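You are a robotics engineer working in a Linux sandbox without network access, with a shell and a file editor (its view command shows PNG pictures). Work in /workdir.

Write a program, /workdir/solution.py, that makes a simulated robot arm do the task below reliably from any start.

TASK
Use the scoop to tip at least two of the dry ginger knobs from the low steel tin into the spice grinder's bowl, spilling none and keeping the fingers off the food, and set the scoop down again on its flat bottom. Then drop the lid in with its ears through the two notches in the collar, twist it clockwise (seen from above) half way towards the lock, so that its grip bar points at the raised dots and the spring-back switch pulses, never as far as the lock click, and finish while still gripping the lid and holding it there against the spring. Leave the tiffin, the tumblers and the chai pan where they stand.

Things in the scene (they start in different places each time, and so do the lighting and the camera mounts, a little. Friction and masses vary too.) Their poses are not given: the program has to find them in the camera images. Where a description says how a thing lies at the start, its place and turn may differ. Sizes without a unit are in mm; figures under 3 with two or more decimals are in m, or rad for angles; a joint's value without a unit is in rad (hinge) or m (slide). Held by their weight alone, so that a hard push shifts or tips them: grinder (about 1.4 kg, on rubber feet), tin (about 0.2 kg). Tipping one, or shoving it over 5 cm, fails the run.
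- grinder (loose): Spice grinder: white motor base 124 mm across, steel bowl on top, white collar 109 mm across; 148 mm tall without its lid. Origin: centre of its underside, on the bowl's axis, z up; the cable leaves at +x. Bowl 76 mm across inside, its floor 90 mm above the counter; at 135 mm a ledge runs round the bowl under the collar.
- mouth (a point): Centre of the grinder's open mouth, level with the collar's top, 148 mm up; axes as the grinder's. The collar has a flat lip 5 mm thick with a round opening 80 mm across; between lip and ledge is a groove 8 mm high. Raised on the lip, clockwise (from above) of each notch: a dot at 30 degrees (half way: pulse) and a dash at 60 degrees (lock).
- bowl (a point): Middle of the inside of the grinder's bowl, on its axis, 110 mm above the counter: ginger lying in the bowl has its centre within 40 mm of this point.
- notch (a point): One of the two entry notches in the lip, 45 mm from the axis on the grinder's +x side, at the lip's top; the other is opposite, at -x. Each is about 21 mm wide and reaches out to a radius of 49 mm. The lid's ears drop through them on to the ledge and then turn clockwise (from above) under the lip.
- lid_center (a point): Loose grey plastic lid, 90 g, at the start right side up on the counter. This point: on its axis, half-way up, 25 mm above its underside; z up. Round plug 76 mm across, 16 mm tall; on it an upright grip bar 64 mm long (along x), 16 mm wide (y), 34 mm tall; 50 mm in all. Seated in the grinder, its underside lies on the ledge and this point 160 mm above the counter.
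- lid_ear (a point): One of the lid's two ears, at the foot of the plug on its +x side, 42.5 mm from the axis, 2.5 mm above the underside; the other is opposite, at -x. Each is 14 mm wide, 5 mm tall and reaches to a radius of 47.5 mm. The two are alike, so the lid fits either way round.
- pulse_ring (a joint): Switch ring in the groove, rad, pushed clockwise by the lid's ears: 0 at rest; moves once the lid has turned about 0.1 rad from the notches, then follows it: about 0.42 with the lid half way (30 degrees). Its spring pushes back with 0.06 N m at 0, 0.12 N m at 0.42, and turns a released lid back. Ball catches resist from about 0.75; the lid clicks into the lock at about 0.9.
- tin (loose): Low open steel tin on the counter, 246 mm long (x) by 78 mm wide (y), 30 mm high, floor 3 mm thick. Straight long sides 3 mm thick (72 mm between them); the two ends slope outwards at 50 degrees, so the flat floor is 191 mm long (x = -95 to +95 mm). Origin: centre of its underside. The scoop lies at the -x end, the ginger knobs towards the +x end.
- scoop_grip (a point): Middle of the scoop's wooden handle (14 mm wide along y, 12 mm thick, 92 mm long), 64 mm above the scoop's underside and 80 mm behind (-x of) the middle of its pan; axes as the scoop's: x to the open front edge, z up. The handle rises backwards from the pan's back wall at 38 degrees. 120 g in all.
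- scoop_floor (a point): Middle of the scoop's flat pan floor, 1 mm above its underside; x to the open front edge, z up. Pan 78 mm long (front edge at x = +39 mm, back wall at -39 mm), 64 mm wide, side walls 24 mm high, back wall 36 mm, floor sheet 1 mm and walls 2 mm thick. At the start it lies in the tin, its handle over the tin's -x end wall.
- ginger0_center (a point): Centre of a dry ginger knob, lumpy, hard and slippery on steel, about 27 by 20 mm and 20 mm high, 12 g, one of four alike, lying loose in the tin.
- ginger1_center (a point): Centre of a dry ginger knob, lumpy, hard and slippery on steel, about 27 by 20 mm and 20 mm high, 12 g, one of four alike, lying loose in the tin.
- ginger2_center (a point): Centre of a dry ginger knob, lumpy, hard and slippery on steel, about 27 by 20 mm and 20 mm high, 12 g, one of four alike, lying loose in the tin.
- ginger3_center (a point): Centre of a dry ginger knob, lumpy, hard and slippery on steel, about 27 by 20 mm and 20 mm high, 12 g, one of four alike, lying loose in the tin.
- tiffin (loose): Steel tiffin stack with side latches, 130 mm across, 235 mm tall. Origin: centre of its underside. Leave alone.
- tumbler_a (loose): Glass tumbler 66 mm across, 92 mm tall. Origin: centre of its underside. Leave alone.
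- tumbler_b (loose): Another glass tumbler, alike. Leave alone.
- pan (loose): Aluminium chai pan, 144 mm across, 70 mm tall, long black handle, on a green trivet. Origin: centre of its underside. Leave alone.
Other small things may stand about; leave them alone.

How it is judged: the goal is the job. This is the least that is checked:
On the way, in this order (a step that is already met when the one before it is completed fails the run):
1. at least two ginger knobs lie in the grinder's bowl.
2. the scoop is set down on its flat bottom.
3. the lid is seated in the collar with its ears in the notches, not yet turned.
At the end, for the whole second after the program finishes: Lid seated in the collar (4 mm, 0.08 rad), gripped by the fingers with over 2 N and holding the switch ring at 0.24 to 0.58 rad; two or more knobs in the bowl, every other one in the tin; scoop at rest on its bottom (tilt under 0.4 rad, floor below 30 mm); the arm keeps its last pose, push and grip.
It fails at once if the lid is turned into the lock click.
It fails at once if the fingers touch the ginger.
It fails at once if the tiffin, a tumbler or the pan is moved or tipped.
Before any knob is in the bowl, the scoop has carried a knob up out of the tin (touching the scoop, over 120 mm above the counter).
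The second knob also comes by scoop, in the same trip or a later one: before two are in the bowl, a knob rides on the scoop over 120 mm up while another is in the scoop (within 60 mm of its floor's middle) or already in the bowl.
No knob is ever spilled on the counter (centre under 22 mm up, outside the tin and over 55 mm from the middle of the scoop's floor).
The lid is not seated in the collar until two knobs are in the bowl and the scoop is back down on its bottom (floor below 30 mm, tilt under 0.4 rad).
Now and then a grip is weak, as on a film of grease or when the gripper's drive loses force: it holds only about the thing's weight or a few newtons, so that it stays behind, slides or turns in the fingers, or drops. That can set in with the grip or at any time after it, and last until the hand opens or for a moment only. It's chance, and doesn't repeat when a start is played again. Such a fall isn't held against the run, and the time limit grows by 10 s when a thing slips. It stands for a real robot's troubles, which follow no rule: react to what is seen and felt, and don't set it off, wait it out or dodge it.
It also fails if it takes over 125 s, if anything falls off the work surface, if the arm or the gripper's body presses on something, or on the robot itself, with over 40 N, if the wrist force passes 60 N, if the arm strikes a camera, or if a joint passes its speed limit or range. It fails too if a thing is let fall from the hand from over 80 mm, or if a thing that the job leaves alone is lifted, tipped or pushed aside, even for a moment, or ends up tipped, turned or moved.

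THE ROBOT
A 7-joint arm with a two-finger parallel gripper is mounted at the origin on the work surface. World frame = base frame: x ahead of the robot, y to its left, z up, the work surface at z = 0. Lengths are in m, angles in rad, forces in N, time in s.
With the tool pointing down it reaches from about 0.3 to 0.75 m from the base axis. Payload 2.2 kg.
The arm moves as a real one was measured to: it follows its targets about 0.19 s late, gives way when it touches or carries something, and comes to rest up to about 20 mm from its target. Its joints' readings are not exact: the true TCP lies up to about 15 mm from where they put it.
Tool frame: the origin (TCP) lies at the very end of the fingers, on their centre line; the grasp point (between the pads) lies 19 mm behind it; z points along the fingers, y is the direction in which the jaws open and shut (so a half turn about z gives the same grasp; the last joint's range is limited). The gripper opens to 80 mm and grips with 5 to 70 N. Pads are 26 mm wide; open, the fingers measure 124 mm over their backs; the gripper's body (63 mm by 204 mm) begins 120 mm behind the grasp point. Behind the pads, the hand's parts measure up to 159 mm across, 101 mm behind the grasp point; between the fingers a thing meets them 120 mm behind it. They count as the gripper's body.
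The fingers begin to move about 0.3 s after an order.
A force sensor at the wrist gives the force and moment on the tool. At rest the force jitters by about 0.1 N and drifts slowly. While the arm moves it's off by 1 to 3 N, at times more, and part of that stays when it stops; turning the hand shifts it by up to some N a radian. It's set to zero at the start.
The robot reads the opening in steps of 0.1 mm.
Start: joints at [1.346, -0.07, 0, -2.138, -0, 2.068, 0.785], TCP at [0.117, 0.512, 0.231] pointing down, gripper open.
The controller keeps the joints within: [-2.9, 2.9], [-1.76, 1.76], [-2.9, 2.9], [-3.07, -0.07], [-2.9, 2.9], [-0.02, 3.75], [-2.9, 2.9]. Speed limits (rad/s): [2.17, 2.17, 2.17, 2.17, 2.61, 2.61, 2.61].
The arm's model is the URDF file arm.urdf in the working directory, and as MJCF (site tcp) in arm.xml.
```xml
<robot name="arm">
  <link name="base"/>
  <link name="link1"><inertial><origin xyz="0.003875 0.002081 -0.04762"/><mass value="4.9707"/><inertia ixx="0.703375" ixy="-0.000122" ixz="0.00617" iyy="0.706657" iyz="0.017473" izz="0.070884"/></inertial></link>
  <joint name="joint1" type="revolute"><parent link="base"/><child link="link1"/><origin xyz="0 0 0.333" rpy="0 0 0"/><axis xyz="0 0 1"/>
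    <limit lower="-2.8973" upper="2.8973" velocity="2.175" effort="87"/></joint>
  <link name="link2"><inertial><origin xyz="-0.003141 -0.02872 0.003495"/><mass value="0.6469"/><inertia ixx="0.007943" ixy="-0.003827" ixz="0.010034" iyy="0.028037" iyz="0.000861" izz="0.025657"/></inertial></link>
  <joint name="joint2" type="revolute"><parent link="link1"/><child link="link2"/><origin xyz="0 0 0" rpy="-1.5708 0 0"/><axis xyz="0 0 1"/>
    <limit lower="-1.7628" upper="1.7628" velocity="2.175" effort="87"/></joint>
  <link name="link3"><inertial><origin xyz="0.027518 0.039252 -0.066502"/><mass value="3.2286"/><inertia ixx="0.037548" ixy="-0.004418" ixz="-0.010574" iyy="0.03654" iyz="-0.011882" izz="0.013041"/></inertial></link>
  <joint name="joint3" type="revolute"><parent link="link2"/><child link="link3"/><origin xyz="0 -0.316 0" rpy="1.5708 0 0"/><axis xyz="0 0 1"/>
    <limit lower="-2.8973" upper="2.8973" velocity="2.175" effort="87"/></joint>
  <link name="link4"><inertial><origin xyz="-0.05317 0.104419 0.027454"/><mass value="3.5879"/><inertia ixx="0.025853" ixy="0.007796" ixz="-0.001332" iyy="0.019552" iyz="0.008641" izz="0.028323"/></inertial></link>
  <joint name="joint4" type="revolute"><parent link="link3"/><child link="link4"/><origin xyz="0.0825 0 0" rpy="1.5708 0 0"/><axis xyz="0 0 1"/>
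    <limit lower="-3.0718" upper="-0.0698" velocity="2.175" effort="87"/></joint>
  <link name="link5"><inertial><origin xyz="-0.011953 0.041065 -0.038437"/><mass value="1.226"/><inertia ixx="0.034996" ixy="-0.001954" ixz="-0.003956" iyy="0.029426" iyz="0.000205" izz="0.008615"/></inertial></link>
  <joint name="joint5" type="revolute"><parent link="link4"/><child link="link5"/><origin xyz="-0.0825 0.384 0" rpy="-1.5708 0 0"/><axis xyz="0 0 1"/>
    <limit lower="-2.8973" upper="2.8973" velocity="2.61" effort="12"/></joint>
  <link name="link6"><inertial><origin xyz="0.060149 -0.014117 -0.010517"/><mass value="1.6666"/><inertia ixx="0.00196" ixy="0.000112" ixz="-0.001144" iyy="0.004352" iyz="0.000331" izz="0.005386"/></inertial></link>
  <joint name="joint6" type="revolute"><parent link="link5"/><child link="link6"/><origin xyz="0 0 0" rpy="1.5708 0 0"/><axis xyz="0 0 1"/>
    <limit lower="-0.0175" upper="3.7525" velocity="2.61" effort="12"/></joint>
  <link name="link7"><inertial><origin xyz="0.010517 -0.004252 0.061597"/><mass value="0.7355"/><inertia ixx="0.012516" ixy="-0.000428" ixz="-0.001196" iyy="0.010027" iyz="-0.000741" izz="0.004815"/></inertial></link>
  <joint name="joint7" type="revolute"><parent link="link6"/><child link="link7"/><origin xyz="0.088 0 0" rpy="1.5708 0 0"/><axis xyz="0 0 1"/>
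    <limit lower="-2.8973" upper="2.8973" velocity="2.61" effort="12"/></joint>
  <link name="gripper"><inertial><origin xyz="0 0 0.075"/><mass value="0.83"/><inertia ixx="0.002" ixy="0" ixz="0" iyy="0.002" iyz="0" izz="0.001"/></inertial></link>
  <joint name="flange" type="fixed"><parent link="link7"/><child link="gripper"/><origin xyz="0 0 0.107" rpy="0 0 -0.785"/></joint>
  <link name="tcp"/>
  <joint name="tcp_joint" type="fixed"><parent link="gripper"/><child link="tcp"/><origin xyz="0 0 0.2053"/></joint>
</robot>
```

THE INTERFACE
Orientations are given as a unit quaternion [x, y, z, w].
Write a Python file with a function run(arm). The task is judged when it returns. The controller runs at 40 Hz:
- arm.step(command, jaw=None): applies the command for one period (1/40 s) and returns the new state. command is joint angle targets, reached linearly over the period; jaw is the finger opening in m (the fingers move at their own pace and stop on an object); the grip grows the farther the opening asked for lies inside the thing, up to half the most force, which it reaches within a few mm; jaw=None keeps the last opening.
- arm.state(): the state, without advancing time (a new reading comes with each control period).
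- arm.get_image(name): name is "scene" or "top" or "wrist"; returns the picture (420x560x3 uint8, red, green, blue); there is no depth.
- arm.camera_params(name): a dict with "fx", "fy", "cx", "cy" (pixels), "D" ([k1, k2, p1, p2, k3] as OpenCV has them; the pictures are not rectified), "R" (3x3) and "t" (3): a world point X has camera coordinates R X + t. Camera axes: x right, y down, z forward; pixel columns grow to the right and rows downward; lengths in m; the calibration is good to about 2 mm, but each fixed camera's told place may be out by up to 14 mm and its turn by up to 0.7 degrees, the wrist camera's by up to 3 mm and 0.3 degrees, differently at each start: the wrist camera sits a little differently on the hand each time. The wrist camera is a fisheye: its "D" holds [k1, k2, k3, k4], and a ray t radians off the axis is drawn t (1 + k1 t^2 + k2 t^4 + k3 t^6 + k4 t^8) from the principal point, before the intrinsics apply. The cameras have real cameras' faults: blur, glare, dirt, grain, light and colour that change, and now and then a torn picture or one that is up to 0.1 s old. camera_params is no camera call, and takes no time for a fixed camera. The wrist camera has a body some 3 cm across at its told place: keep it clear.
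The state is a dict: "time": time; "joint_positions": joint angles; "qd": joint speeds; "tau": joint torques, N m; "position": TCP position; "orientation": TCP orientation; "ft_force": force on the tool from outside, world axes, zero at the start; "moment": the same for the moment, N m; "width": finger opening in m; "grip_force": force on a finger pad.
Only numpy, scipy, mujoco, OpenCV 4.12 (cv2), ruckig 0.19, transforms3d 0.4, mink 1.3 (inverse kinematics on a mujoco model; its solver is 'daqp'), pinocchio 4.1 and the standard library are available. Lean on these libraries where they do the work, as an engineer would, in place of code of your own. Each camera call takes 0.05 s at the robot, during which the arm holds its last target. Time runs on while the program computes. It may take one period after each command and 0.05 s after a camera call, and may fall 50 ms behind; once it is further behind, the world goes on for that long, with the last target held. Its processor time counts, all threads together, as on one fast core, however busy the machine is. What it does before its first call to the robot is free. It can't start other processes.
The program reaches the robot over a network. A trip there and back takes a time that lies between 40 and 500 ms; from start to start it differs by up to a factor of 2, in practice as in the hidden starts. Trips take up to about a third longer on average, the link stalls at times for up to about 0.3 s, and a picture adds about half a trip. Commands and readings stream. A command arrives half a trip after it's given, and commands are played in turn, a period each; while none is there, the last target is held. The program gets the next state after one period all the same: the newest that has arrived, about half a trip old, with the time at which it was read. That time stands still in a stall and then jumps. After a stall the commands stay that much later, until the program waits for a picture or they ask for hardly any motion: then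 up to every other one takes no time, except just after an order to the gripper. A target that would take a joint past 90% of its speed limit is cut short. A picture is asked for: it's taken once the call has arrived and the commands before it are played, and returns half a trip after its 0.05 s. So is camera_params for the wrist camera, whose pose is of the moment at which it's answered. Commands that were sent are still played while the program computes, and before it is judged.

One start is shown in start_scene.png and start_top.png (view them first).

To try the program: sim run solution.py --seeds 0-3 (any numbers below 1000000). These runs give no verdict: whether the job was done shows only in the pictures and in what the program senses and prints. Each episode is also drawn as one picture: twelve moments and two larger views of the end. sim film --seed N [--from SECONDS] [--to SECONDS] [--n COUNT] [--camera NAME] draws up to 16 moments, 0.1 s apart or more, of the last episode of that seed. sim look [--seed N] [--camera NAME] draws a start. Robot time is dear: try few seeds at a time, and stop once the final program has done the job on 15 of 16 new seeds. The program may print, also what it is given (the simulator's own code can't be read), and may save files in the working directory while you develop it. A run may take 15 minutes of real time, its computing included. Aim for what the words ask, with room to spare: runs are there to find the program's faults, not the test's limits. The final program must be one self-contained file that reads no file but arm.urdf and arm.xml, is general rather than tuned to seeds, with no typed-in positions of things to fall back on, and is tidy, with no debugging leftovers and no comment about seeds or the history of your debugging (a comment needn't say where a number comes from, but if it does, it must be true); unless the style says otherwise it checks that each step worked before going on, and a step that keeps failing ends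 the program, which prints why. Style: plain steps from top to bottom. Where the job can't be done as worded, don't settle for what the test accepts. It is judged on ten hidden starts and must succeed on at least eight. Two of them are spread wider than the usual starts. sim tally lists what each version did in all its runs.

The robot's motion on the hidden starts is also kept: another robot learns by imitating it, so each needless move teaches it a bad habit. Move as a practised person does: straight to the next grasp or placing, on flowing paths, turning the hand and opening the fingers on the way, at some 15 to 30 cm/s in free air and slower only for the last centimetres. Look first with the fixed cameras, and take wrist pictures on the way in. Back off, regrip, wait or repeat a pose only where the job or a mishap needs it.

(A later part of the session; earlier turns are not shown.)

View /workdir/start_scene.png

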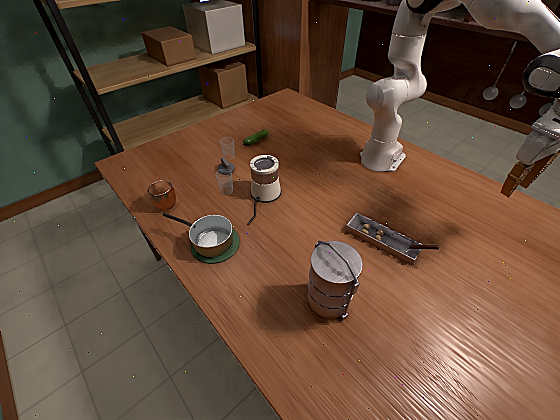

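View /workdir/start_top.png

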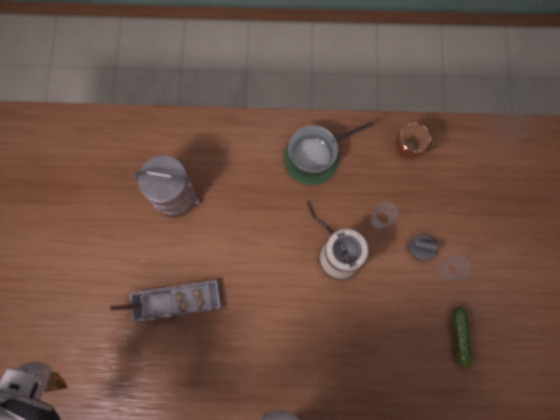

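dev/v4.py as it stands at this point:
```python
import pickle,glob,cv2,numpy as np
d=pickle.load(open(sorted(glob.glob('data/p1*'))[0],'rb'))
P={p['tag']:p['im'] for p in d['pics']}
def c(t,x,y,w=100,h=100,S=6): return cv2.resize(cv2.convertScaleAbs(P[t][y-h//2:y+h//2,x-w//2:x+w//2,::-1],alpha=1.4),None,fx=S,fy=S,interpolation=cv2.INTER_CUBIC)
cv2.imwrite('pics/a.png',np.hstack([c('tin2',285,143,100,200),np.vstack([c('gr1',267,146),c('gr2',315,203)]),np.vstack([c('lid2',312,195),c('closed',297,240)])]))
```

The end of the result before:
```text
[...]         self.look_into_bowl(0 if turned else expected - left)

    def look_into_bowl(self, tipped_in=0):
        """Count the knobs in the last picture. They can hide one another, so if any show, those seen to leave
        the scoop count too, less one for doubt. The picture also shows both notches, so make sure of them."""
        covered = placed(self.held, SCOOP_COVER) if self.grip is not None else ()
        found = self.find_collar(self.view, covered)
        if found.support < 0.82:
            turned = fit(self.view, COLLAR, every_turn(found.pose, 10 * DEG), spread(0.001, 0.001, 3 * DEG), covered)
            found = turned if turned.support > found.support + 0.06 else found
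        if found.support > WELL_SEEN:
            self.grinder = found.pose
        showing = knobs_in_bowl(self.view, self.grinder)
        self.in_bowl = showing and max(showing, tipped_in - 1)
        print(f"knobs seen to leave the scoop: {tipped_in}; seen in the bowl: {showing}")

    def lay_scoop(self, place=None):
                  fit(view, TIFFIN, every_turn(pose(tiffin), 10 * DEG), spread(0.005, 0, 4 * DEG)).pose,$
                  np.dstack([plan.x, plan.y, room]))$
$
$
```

```bash
cd /workdir && md5sum solution.py; sim run solution.py --seeds 400-407 | grep -v "drawn\|printed:"
```

```text
aa29f5b9623003981c85047bf0251584  solution.py
seed 400: ran (32.87 s, 0.8 s of it while the program computed)
  peaks (forces smoothed over 0.04 s; joint_speed as a share of its limit): {'wrist_N': 4.85, 'joint_speed': 0.57}
    knobs seen to leave the scoop: 3; seen in the bowl: 1
    lid turned 30 degrees against 0.17 N m
seed 401: ran (32.31 s, 0.95 s of it while the program computed)
  peaks (forces smoothed over 0.04 s; joint_speed as a share of its limit): {'wrist_N': 4.64, 'joint_speed': 0.54}
    knobs seen to leave the scoop: 3; seen in the bowl: 2
    lid turned 30 degrees against 0.17 N m
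seed 402: ran (34.12 s, 0.85 s of it while the program computed)
  peaks (forces smoothed over 0.04 s; joint_speed as a share of its limit): {'wrist_N': 4.5, 'joint_speed': 0.57}
    knobs seen to leave the scoop: 3; seen in the bowl: 2
    lid turned 29 degrees against 0.13 N m
seed 403: ran (32.46 s, 0.81 s of it while the program computed)
  peaks (forces smoothed over 0.04 s; joint_speed as a share of its limit): {'wrist_N': 3.93, 'joint_speed': 0.54}
    knobs seen to leave the scoop: 4; seen in the bowl: 4
    lid turned 30 degrees against 0.17 N m
seed 404: ran (32.56 s, 0.85 s of it while the program computed)
  peaks (forces smoothed over 0.04 s; joint_speed as a share of its limit): {'wrist_N': 4.47, 'joint_speed': 0.52}
    knobs seen to leave the scoop: 3; seen in the bowl: 4
    lid turned 31 degrees against 0.15 N m
seed 405: ran (32.87 s, 0.61 s of it while the program computed)
  peaks (forces smoothed over 0.04 s; joint_speed as a share of its limit): {'wrist_N': 3.07, 'joint_speed': 0.54}
    knobs seen to leave the scoop: 3; seen in the bowl: 3
    lid turned 30 degrees against 0.11 N m
seed 406: ran (33.75 s, 0.83 s of it while the program computed)
  peaks (forces smoothed over 0.04 s; joint_speed as a share of its limit): {'wrist_N': 3.84, 'joint_speed': 0.61}
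    knobs seen to leave the scoop: 3; seen in the bowl: 4
    lid turned 30 degrees against 0.10 N m
seed 407: ran (32.68 s, 1.22 s of it while the program computed)
  peaks (forces smoothed over 0.04 s; joint_speed as a share of its limit): {'wrist_N': 4.07, 'joint_speed': 0.59}
    knobs seen to leave the scoop: 4; seen in the bowl: 3
    lid turned 30 degrees against 0.16 N m
8 run
```

```bash
cd /workdir && cat > dev/chk.py <<'E'
import cv2,numpy as np,sys,subprocess,glob,os
rows=[]
for a in sys.argv[1:]:
    s,*t=a.split(':');t0=float(t[0]) if t else 10.5
    f=subprocess.run(f'sim film --seed {s} --from {t0} --to {t0+6} --n 4 --camera wrist',shell=True,capture_output=True,text=True).stdout.split()[-1]
    p=cv2.imread(f);e=cv2.imread(max(glob.glob(f'pics/film_*_{s}.png'),key=os.path.getmtime))[675:]
    fr=lambda k:p[450*(k//2):450*(k//2)+450,600*(k%2):600*(k%2)+600]
    r=[cv2.resize(fr(k)[40:250,225:380],(221,300),interpolation=cv2.INTER_CUBIC) for k in (0,1,3)]+[cv2.resize(e[130:330,140:420],(420,300),interpolation=cv2.INTER_CUBIC),e[80:380,690:1130]]
    r=np.hstack(r);cv2.putText(r,s,(5,22),0,.8,(255,255,255),2);rows.append(r)
cv2.imwrite('pics/a.png',np.vstack(rows))
E
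python dev/chk.py 400 401 402 403 404 405 406 407
```

View /workdir/pics/a.png

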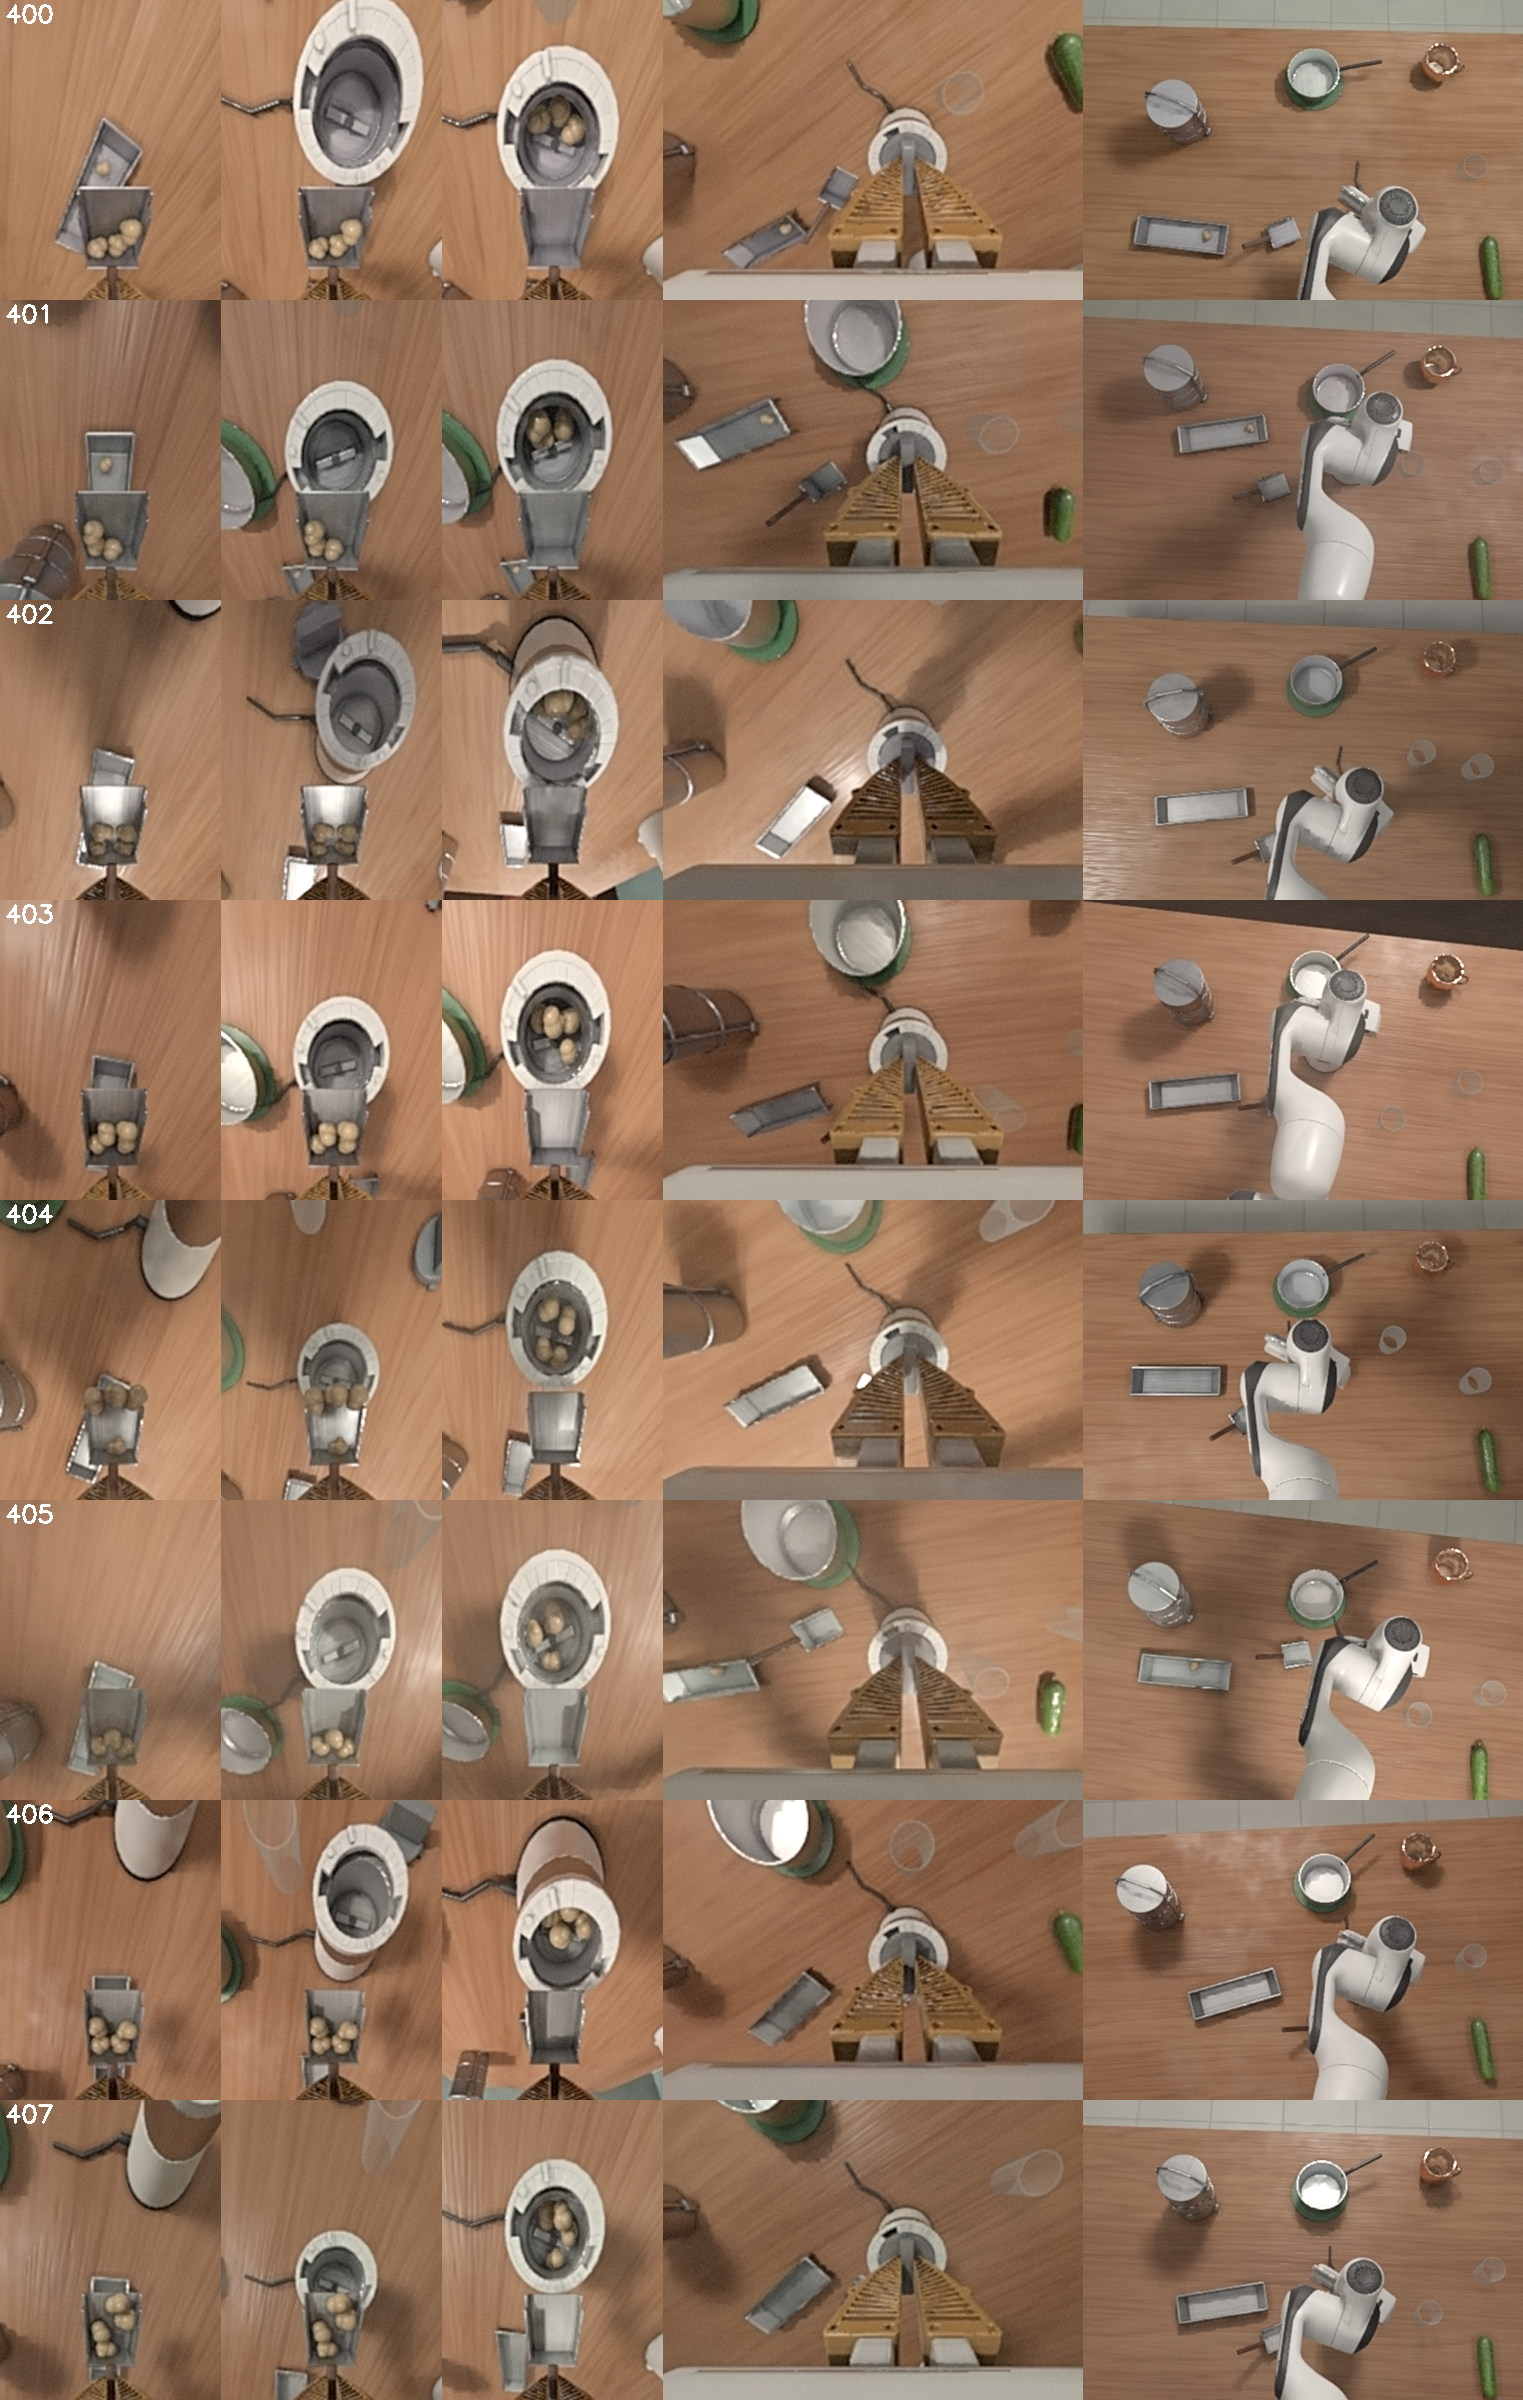

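```bash
cd /workdir && md5sum solution.py; sim tally | tail -2; sim run solution.py --seeds 408-415 | grep -v "drawn\|printed:"; sim tally | tail -2
```

```text
aa29f5b9623003981c85047bf0251584  solution.py
version 20, dev/recorded.py: 2 runs, on seeds 306,314; peak wrist force 6 N, highest fall 48 mm, largest shift of a thing to be left alone 0 mm
version 21, solution.py as it stands: 8 runs, on seeds 400-407; peak wrist force 5 N, highest fall 52 mm, largest shift of a thing to be left alone 0 mm
seed 408: ran (32.62 s, 0.69 s of it while the program computed)
  peaks (forces smoothed over 0.04 s; joint_speed as a share of its limit): {'wrist_N': 3.9, 'joint_speed': 0.52}
    knobs seen to leave the scoop: 4; seen in the bowl: 4
    lid turned 30 degrees against 0.14 N m
seed 409: ran (47.7 s, 0.88 s of it while the program computed)
  peaks (forces smoothed over 0.04 s; joint_speed as a share of its limit): {'wrist_N': 3.86, 'joint_speed': 0.51}
    knobs seen to leave the scoop: 1; seen in the bowl: 1
    knobs seen to leave the scoop: 3; seen in the bowl: 3
    lid turned 30 degrees against 0.22 N m
seed 410: ran (32.22 s, 0.89 s of it while the program computed)
  peaks (forces smoothed over 0.04 s; joint_speed as a share of its limit): {'wrist_N': 3.1, 'joint_speed': 0.54}
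    knobs seen to leave the scoop: 3; seen in the bowl: 2
    lid turned 30 degrees against 0.14 N m
seed 411: ran (10.93 s, 0.45 s of it while the program computed)
  peaks (forces smoothed over 0.04 s; joint_speed as a share of its limit): {'wrist_N': 1.3, 'joint_speed': 0.58}
    going to the scoop, try 1: the tin can't be made out
    going to the scoop, try 2: the tin can't be made out
    stopped: going to the scoop went wrong 2 times
seed 412: ran (51.49 s, 1.12 s of it while the program computed)
  peaks (forces smoothed over 0.04 s; joint_speed as a share of its limit): {'wrist_N': 9.87, 'joint_speed': 0.54}
    knobs seen to leave the scoop: 3; seen in the bowl: 4
    the lid came down on the lip
    the lid came down on the lip
    the lid came down on the lip
    closing and pulsing, try 1: the lid doesn't drop through the notches
    lid turned 30 degrees against 0.14 N m
seed 413: ran (35.87 s, 0.86 s of it while the program computed)
  peaks (forces smoothed over 0.04 s; joint_speed as a share of its limit): {'wrist_N': 5.1, 'joint_speed': 0.54}
    knobs seen to leave the scoop: 4; seen in the bowl: 2
    lid turned 29 degrees against 0.15 N m
seed 414: ran (33.45 s, 0.91 s of it while the program computed)
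  peaks (forces smoothed over 0.04 s; joint_speed as a share of its limit): {'wrist_N': 3.79, 'joint_speed': 0.54}
    knobs seen to leave the scoop: 4; seen in the bowl: 4
    lid turned 29 degrees against 0.10 N m
seed 415: ran (36.99 s, 0.88 s of it while the program computed)
  peaks (forces smoothed over 0.04 s; joint_speed as a share of its limit): {'wrist_N': 11.91, 'joint_speed': 0.54}
    knobs seen to leave the scoop: 4; seen in the bowl: 4
    the lid came down on the lip
    the lid came down on the lip
    lid turned 30 degrees against 0.14 N m
8 run
version 20, dev/recorded.py: 2 runs, on seeds 306,314; peak wrist force 6 N, highest fall 48 mm, largest shift of a thing to be left alone 0 mm
version 21, solution.py as it stands: 16 runs, on seeds 400-415; peak wrist force 12 N, highest fall 58 mm, largest shift of a thing to be left alone 0 mm
```

```bash
cd /workdir && python dev/chk.py 408 409:26 410 412 413:11.5 414 415; sim film --seed 411 --from 0 --to 6 --n 4 --camera wrist; cp $(ls -t pics/part_*411.png | head -1) pics/c.png; cp $(ls -t pics/film_*411.png | head -1) pics/b.png
```

View /workdir/pics/a.png

View /workdir/pics/b.png

```text
picture: /workdir/pics/part_25_411.png
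```

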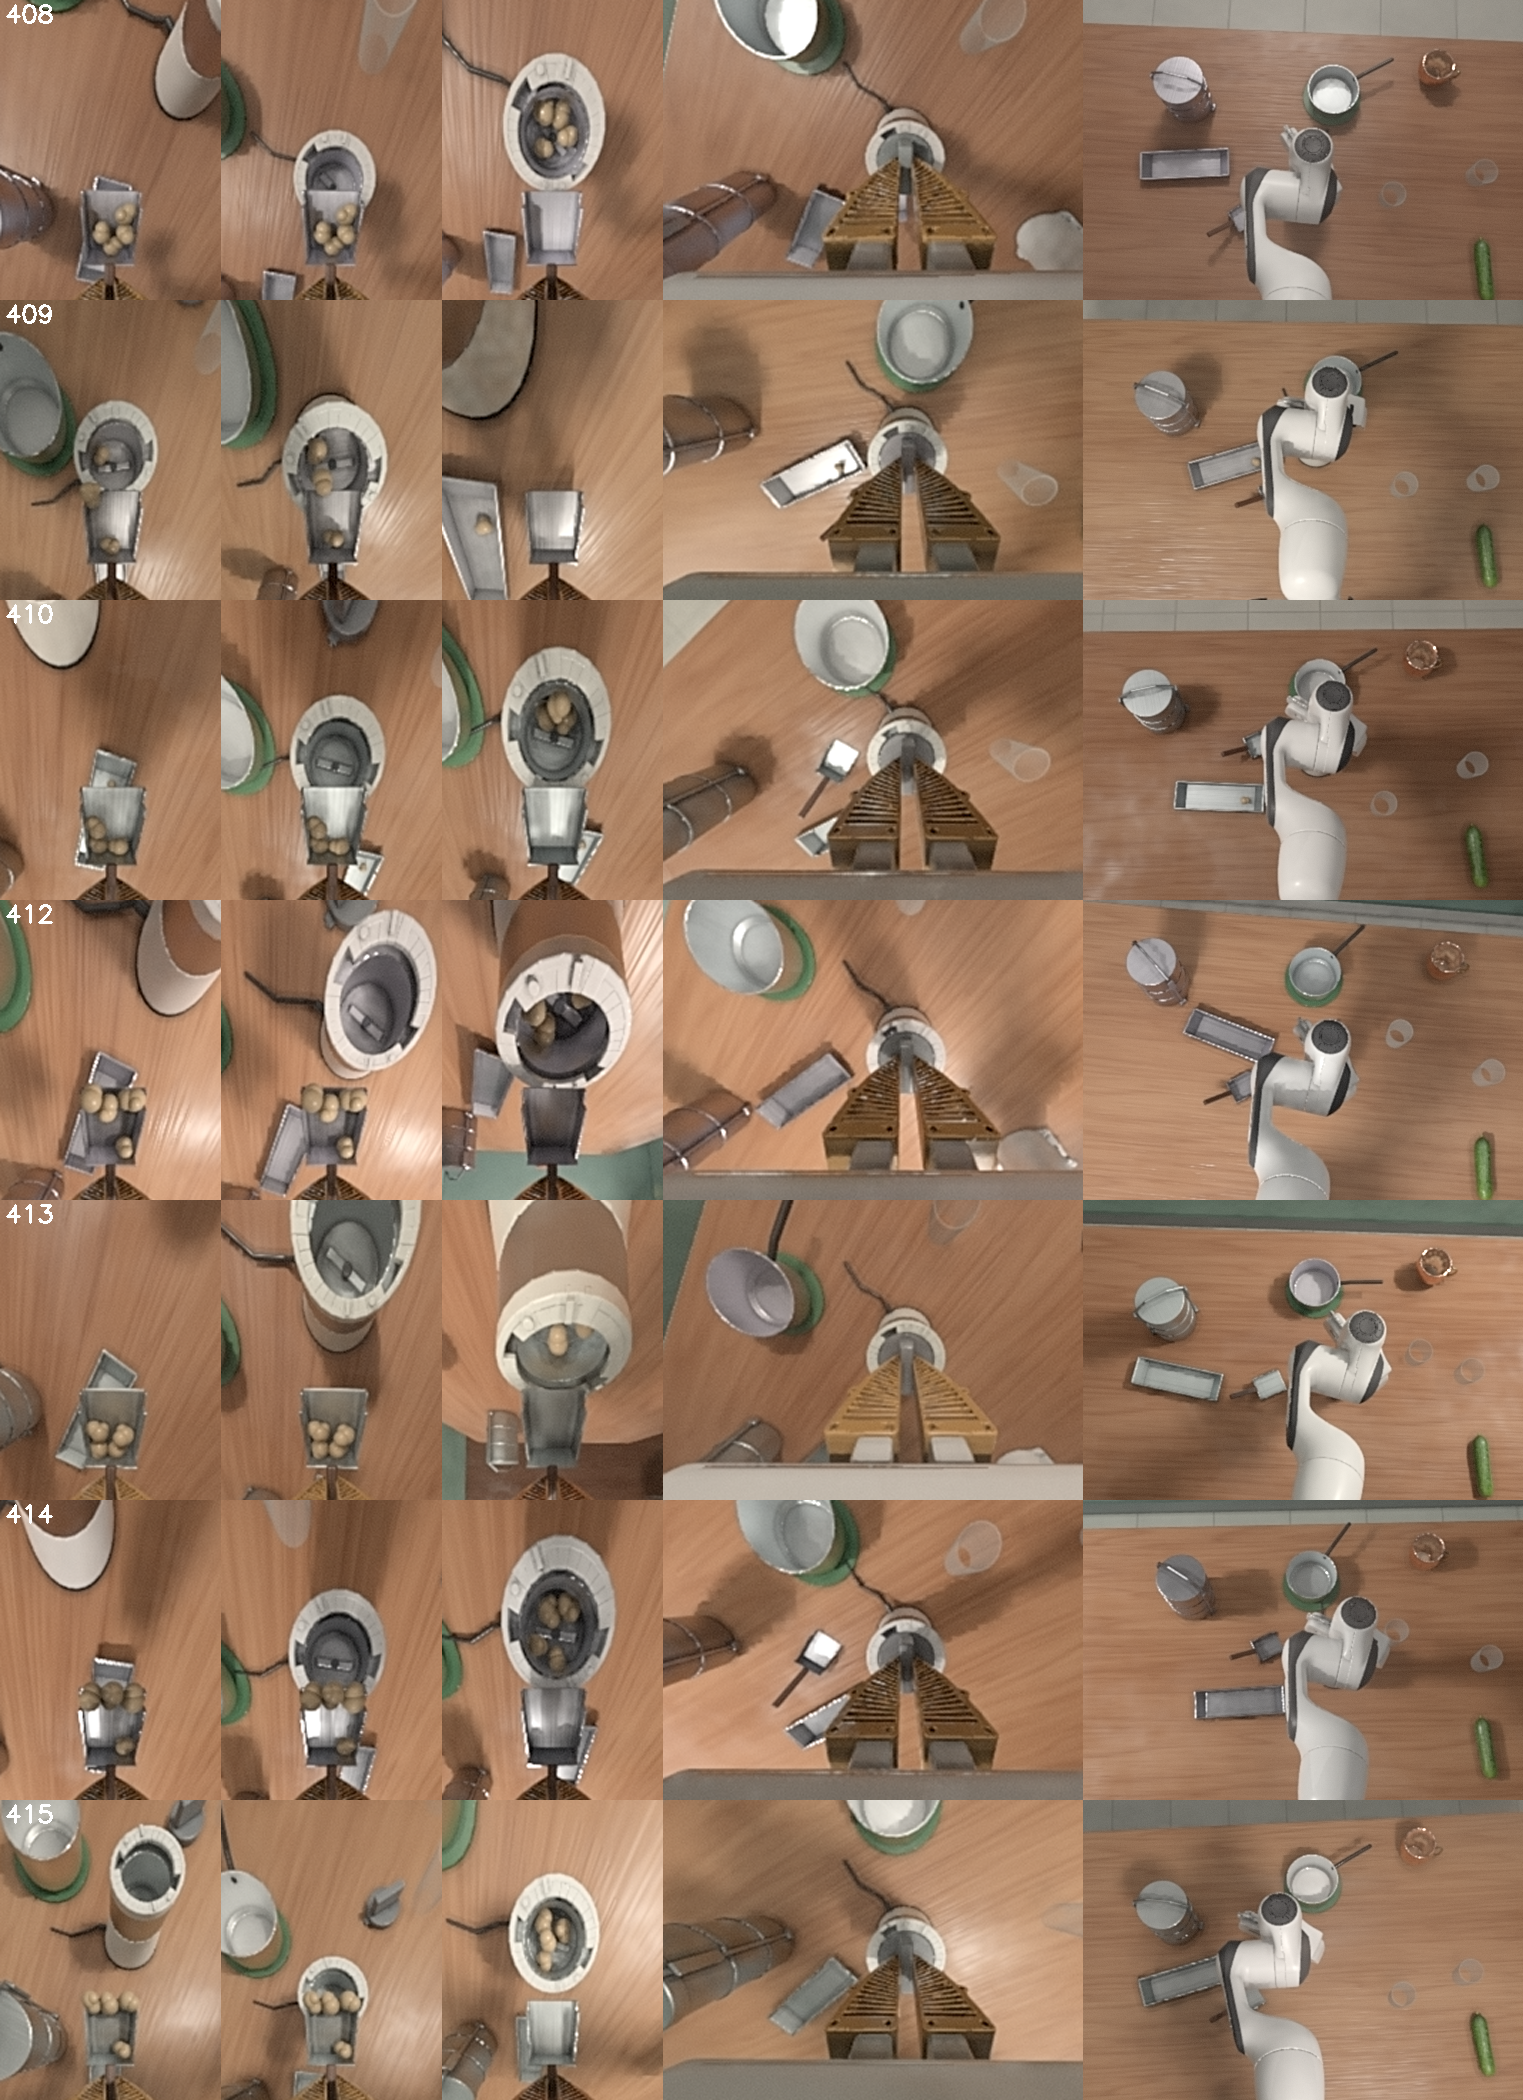

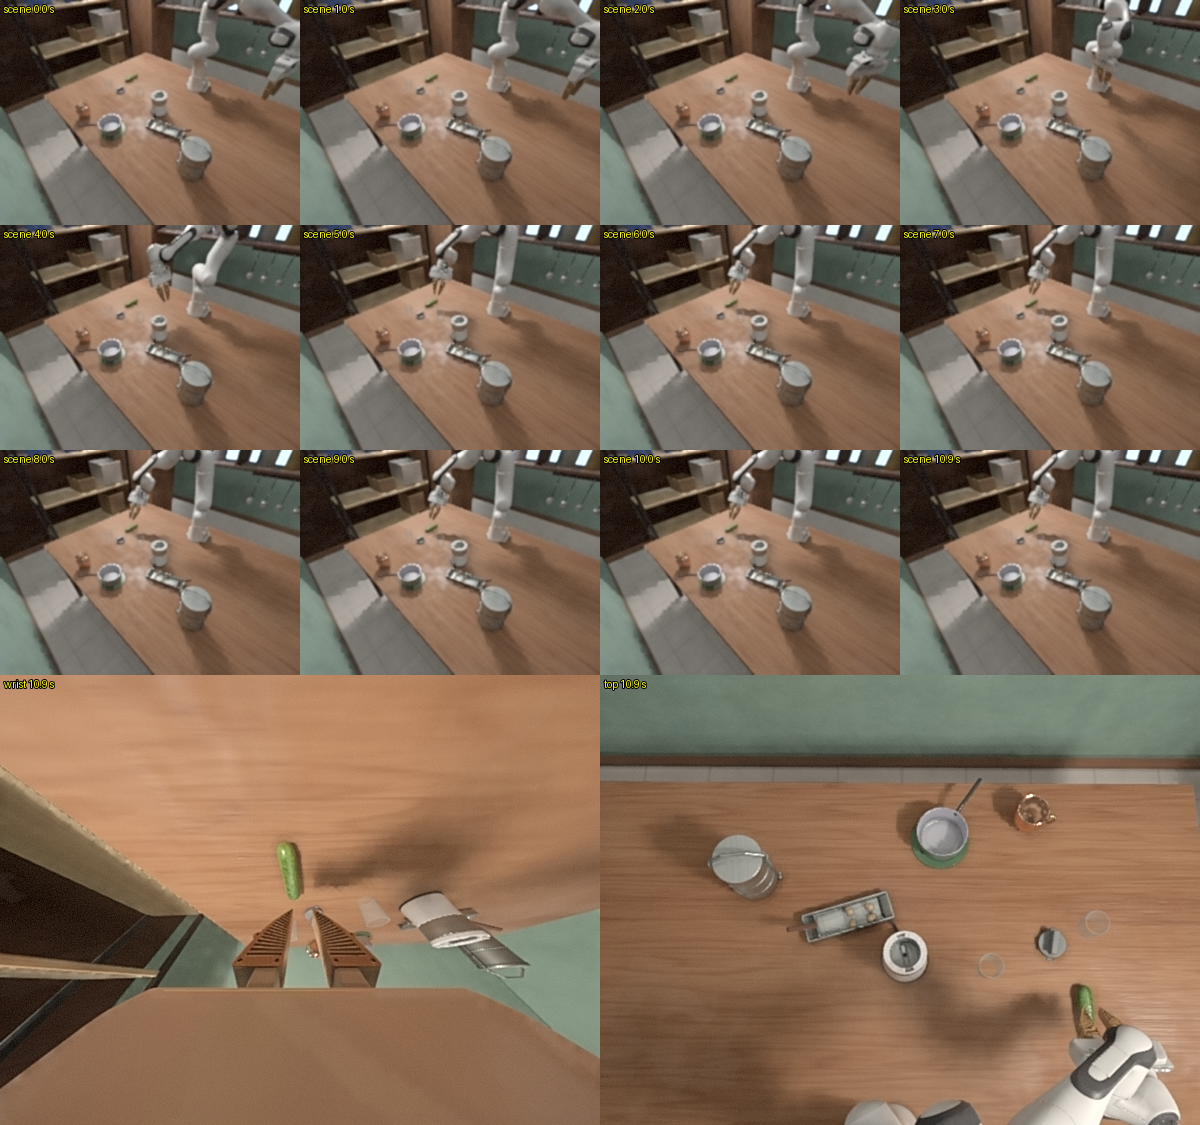

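```bash
cd /workdir && cp solution.py keep/solution_v21.py; sim look --seed 411 --camera top; time (for s in 411 $(seq 500 639); do f=$(sim look --seed $s --camera top | awk '{print $NF}' | tail -1); mv "$f" data/look/top_$s.png; done); ls data/look | wc -l; python -c "
import cv2;print(cv2.imread('data/look/top_411.png').shape, cv2.imread('data/look/top_4.png').shape)"
```

```text
picture: /workdir/pics/look_46.png
181
(420, 560, 3) (420, 560, 3)

real	10m22.154s
user	0m7.731s
sys	0m2.333s
```

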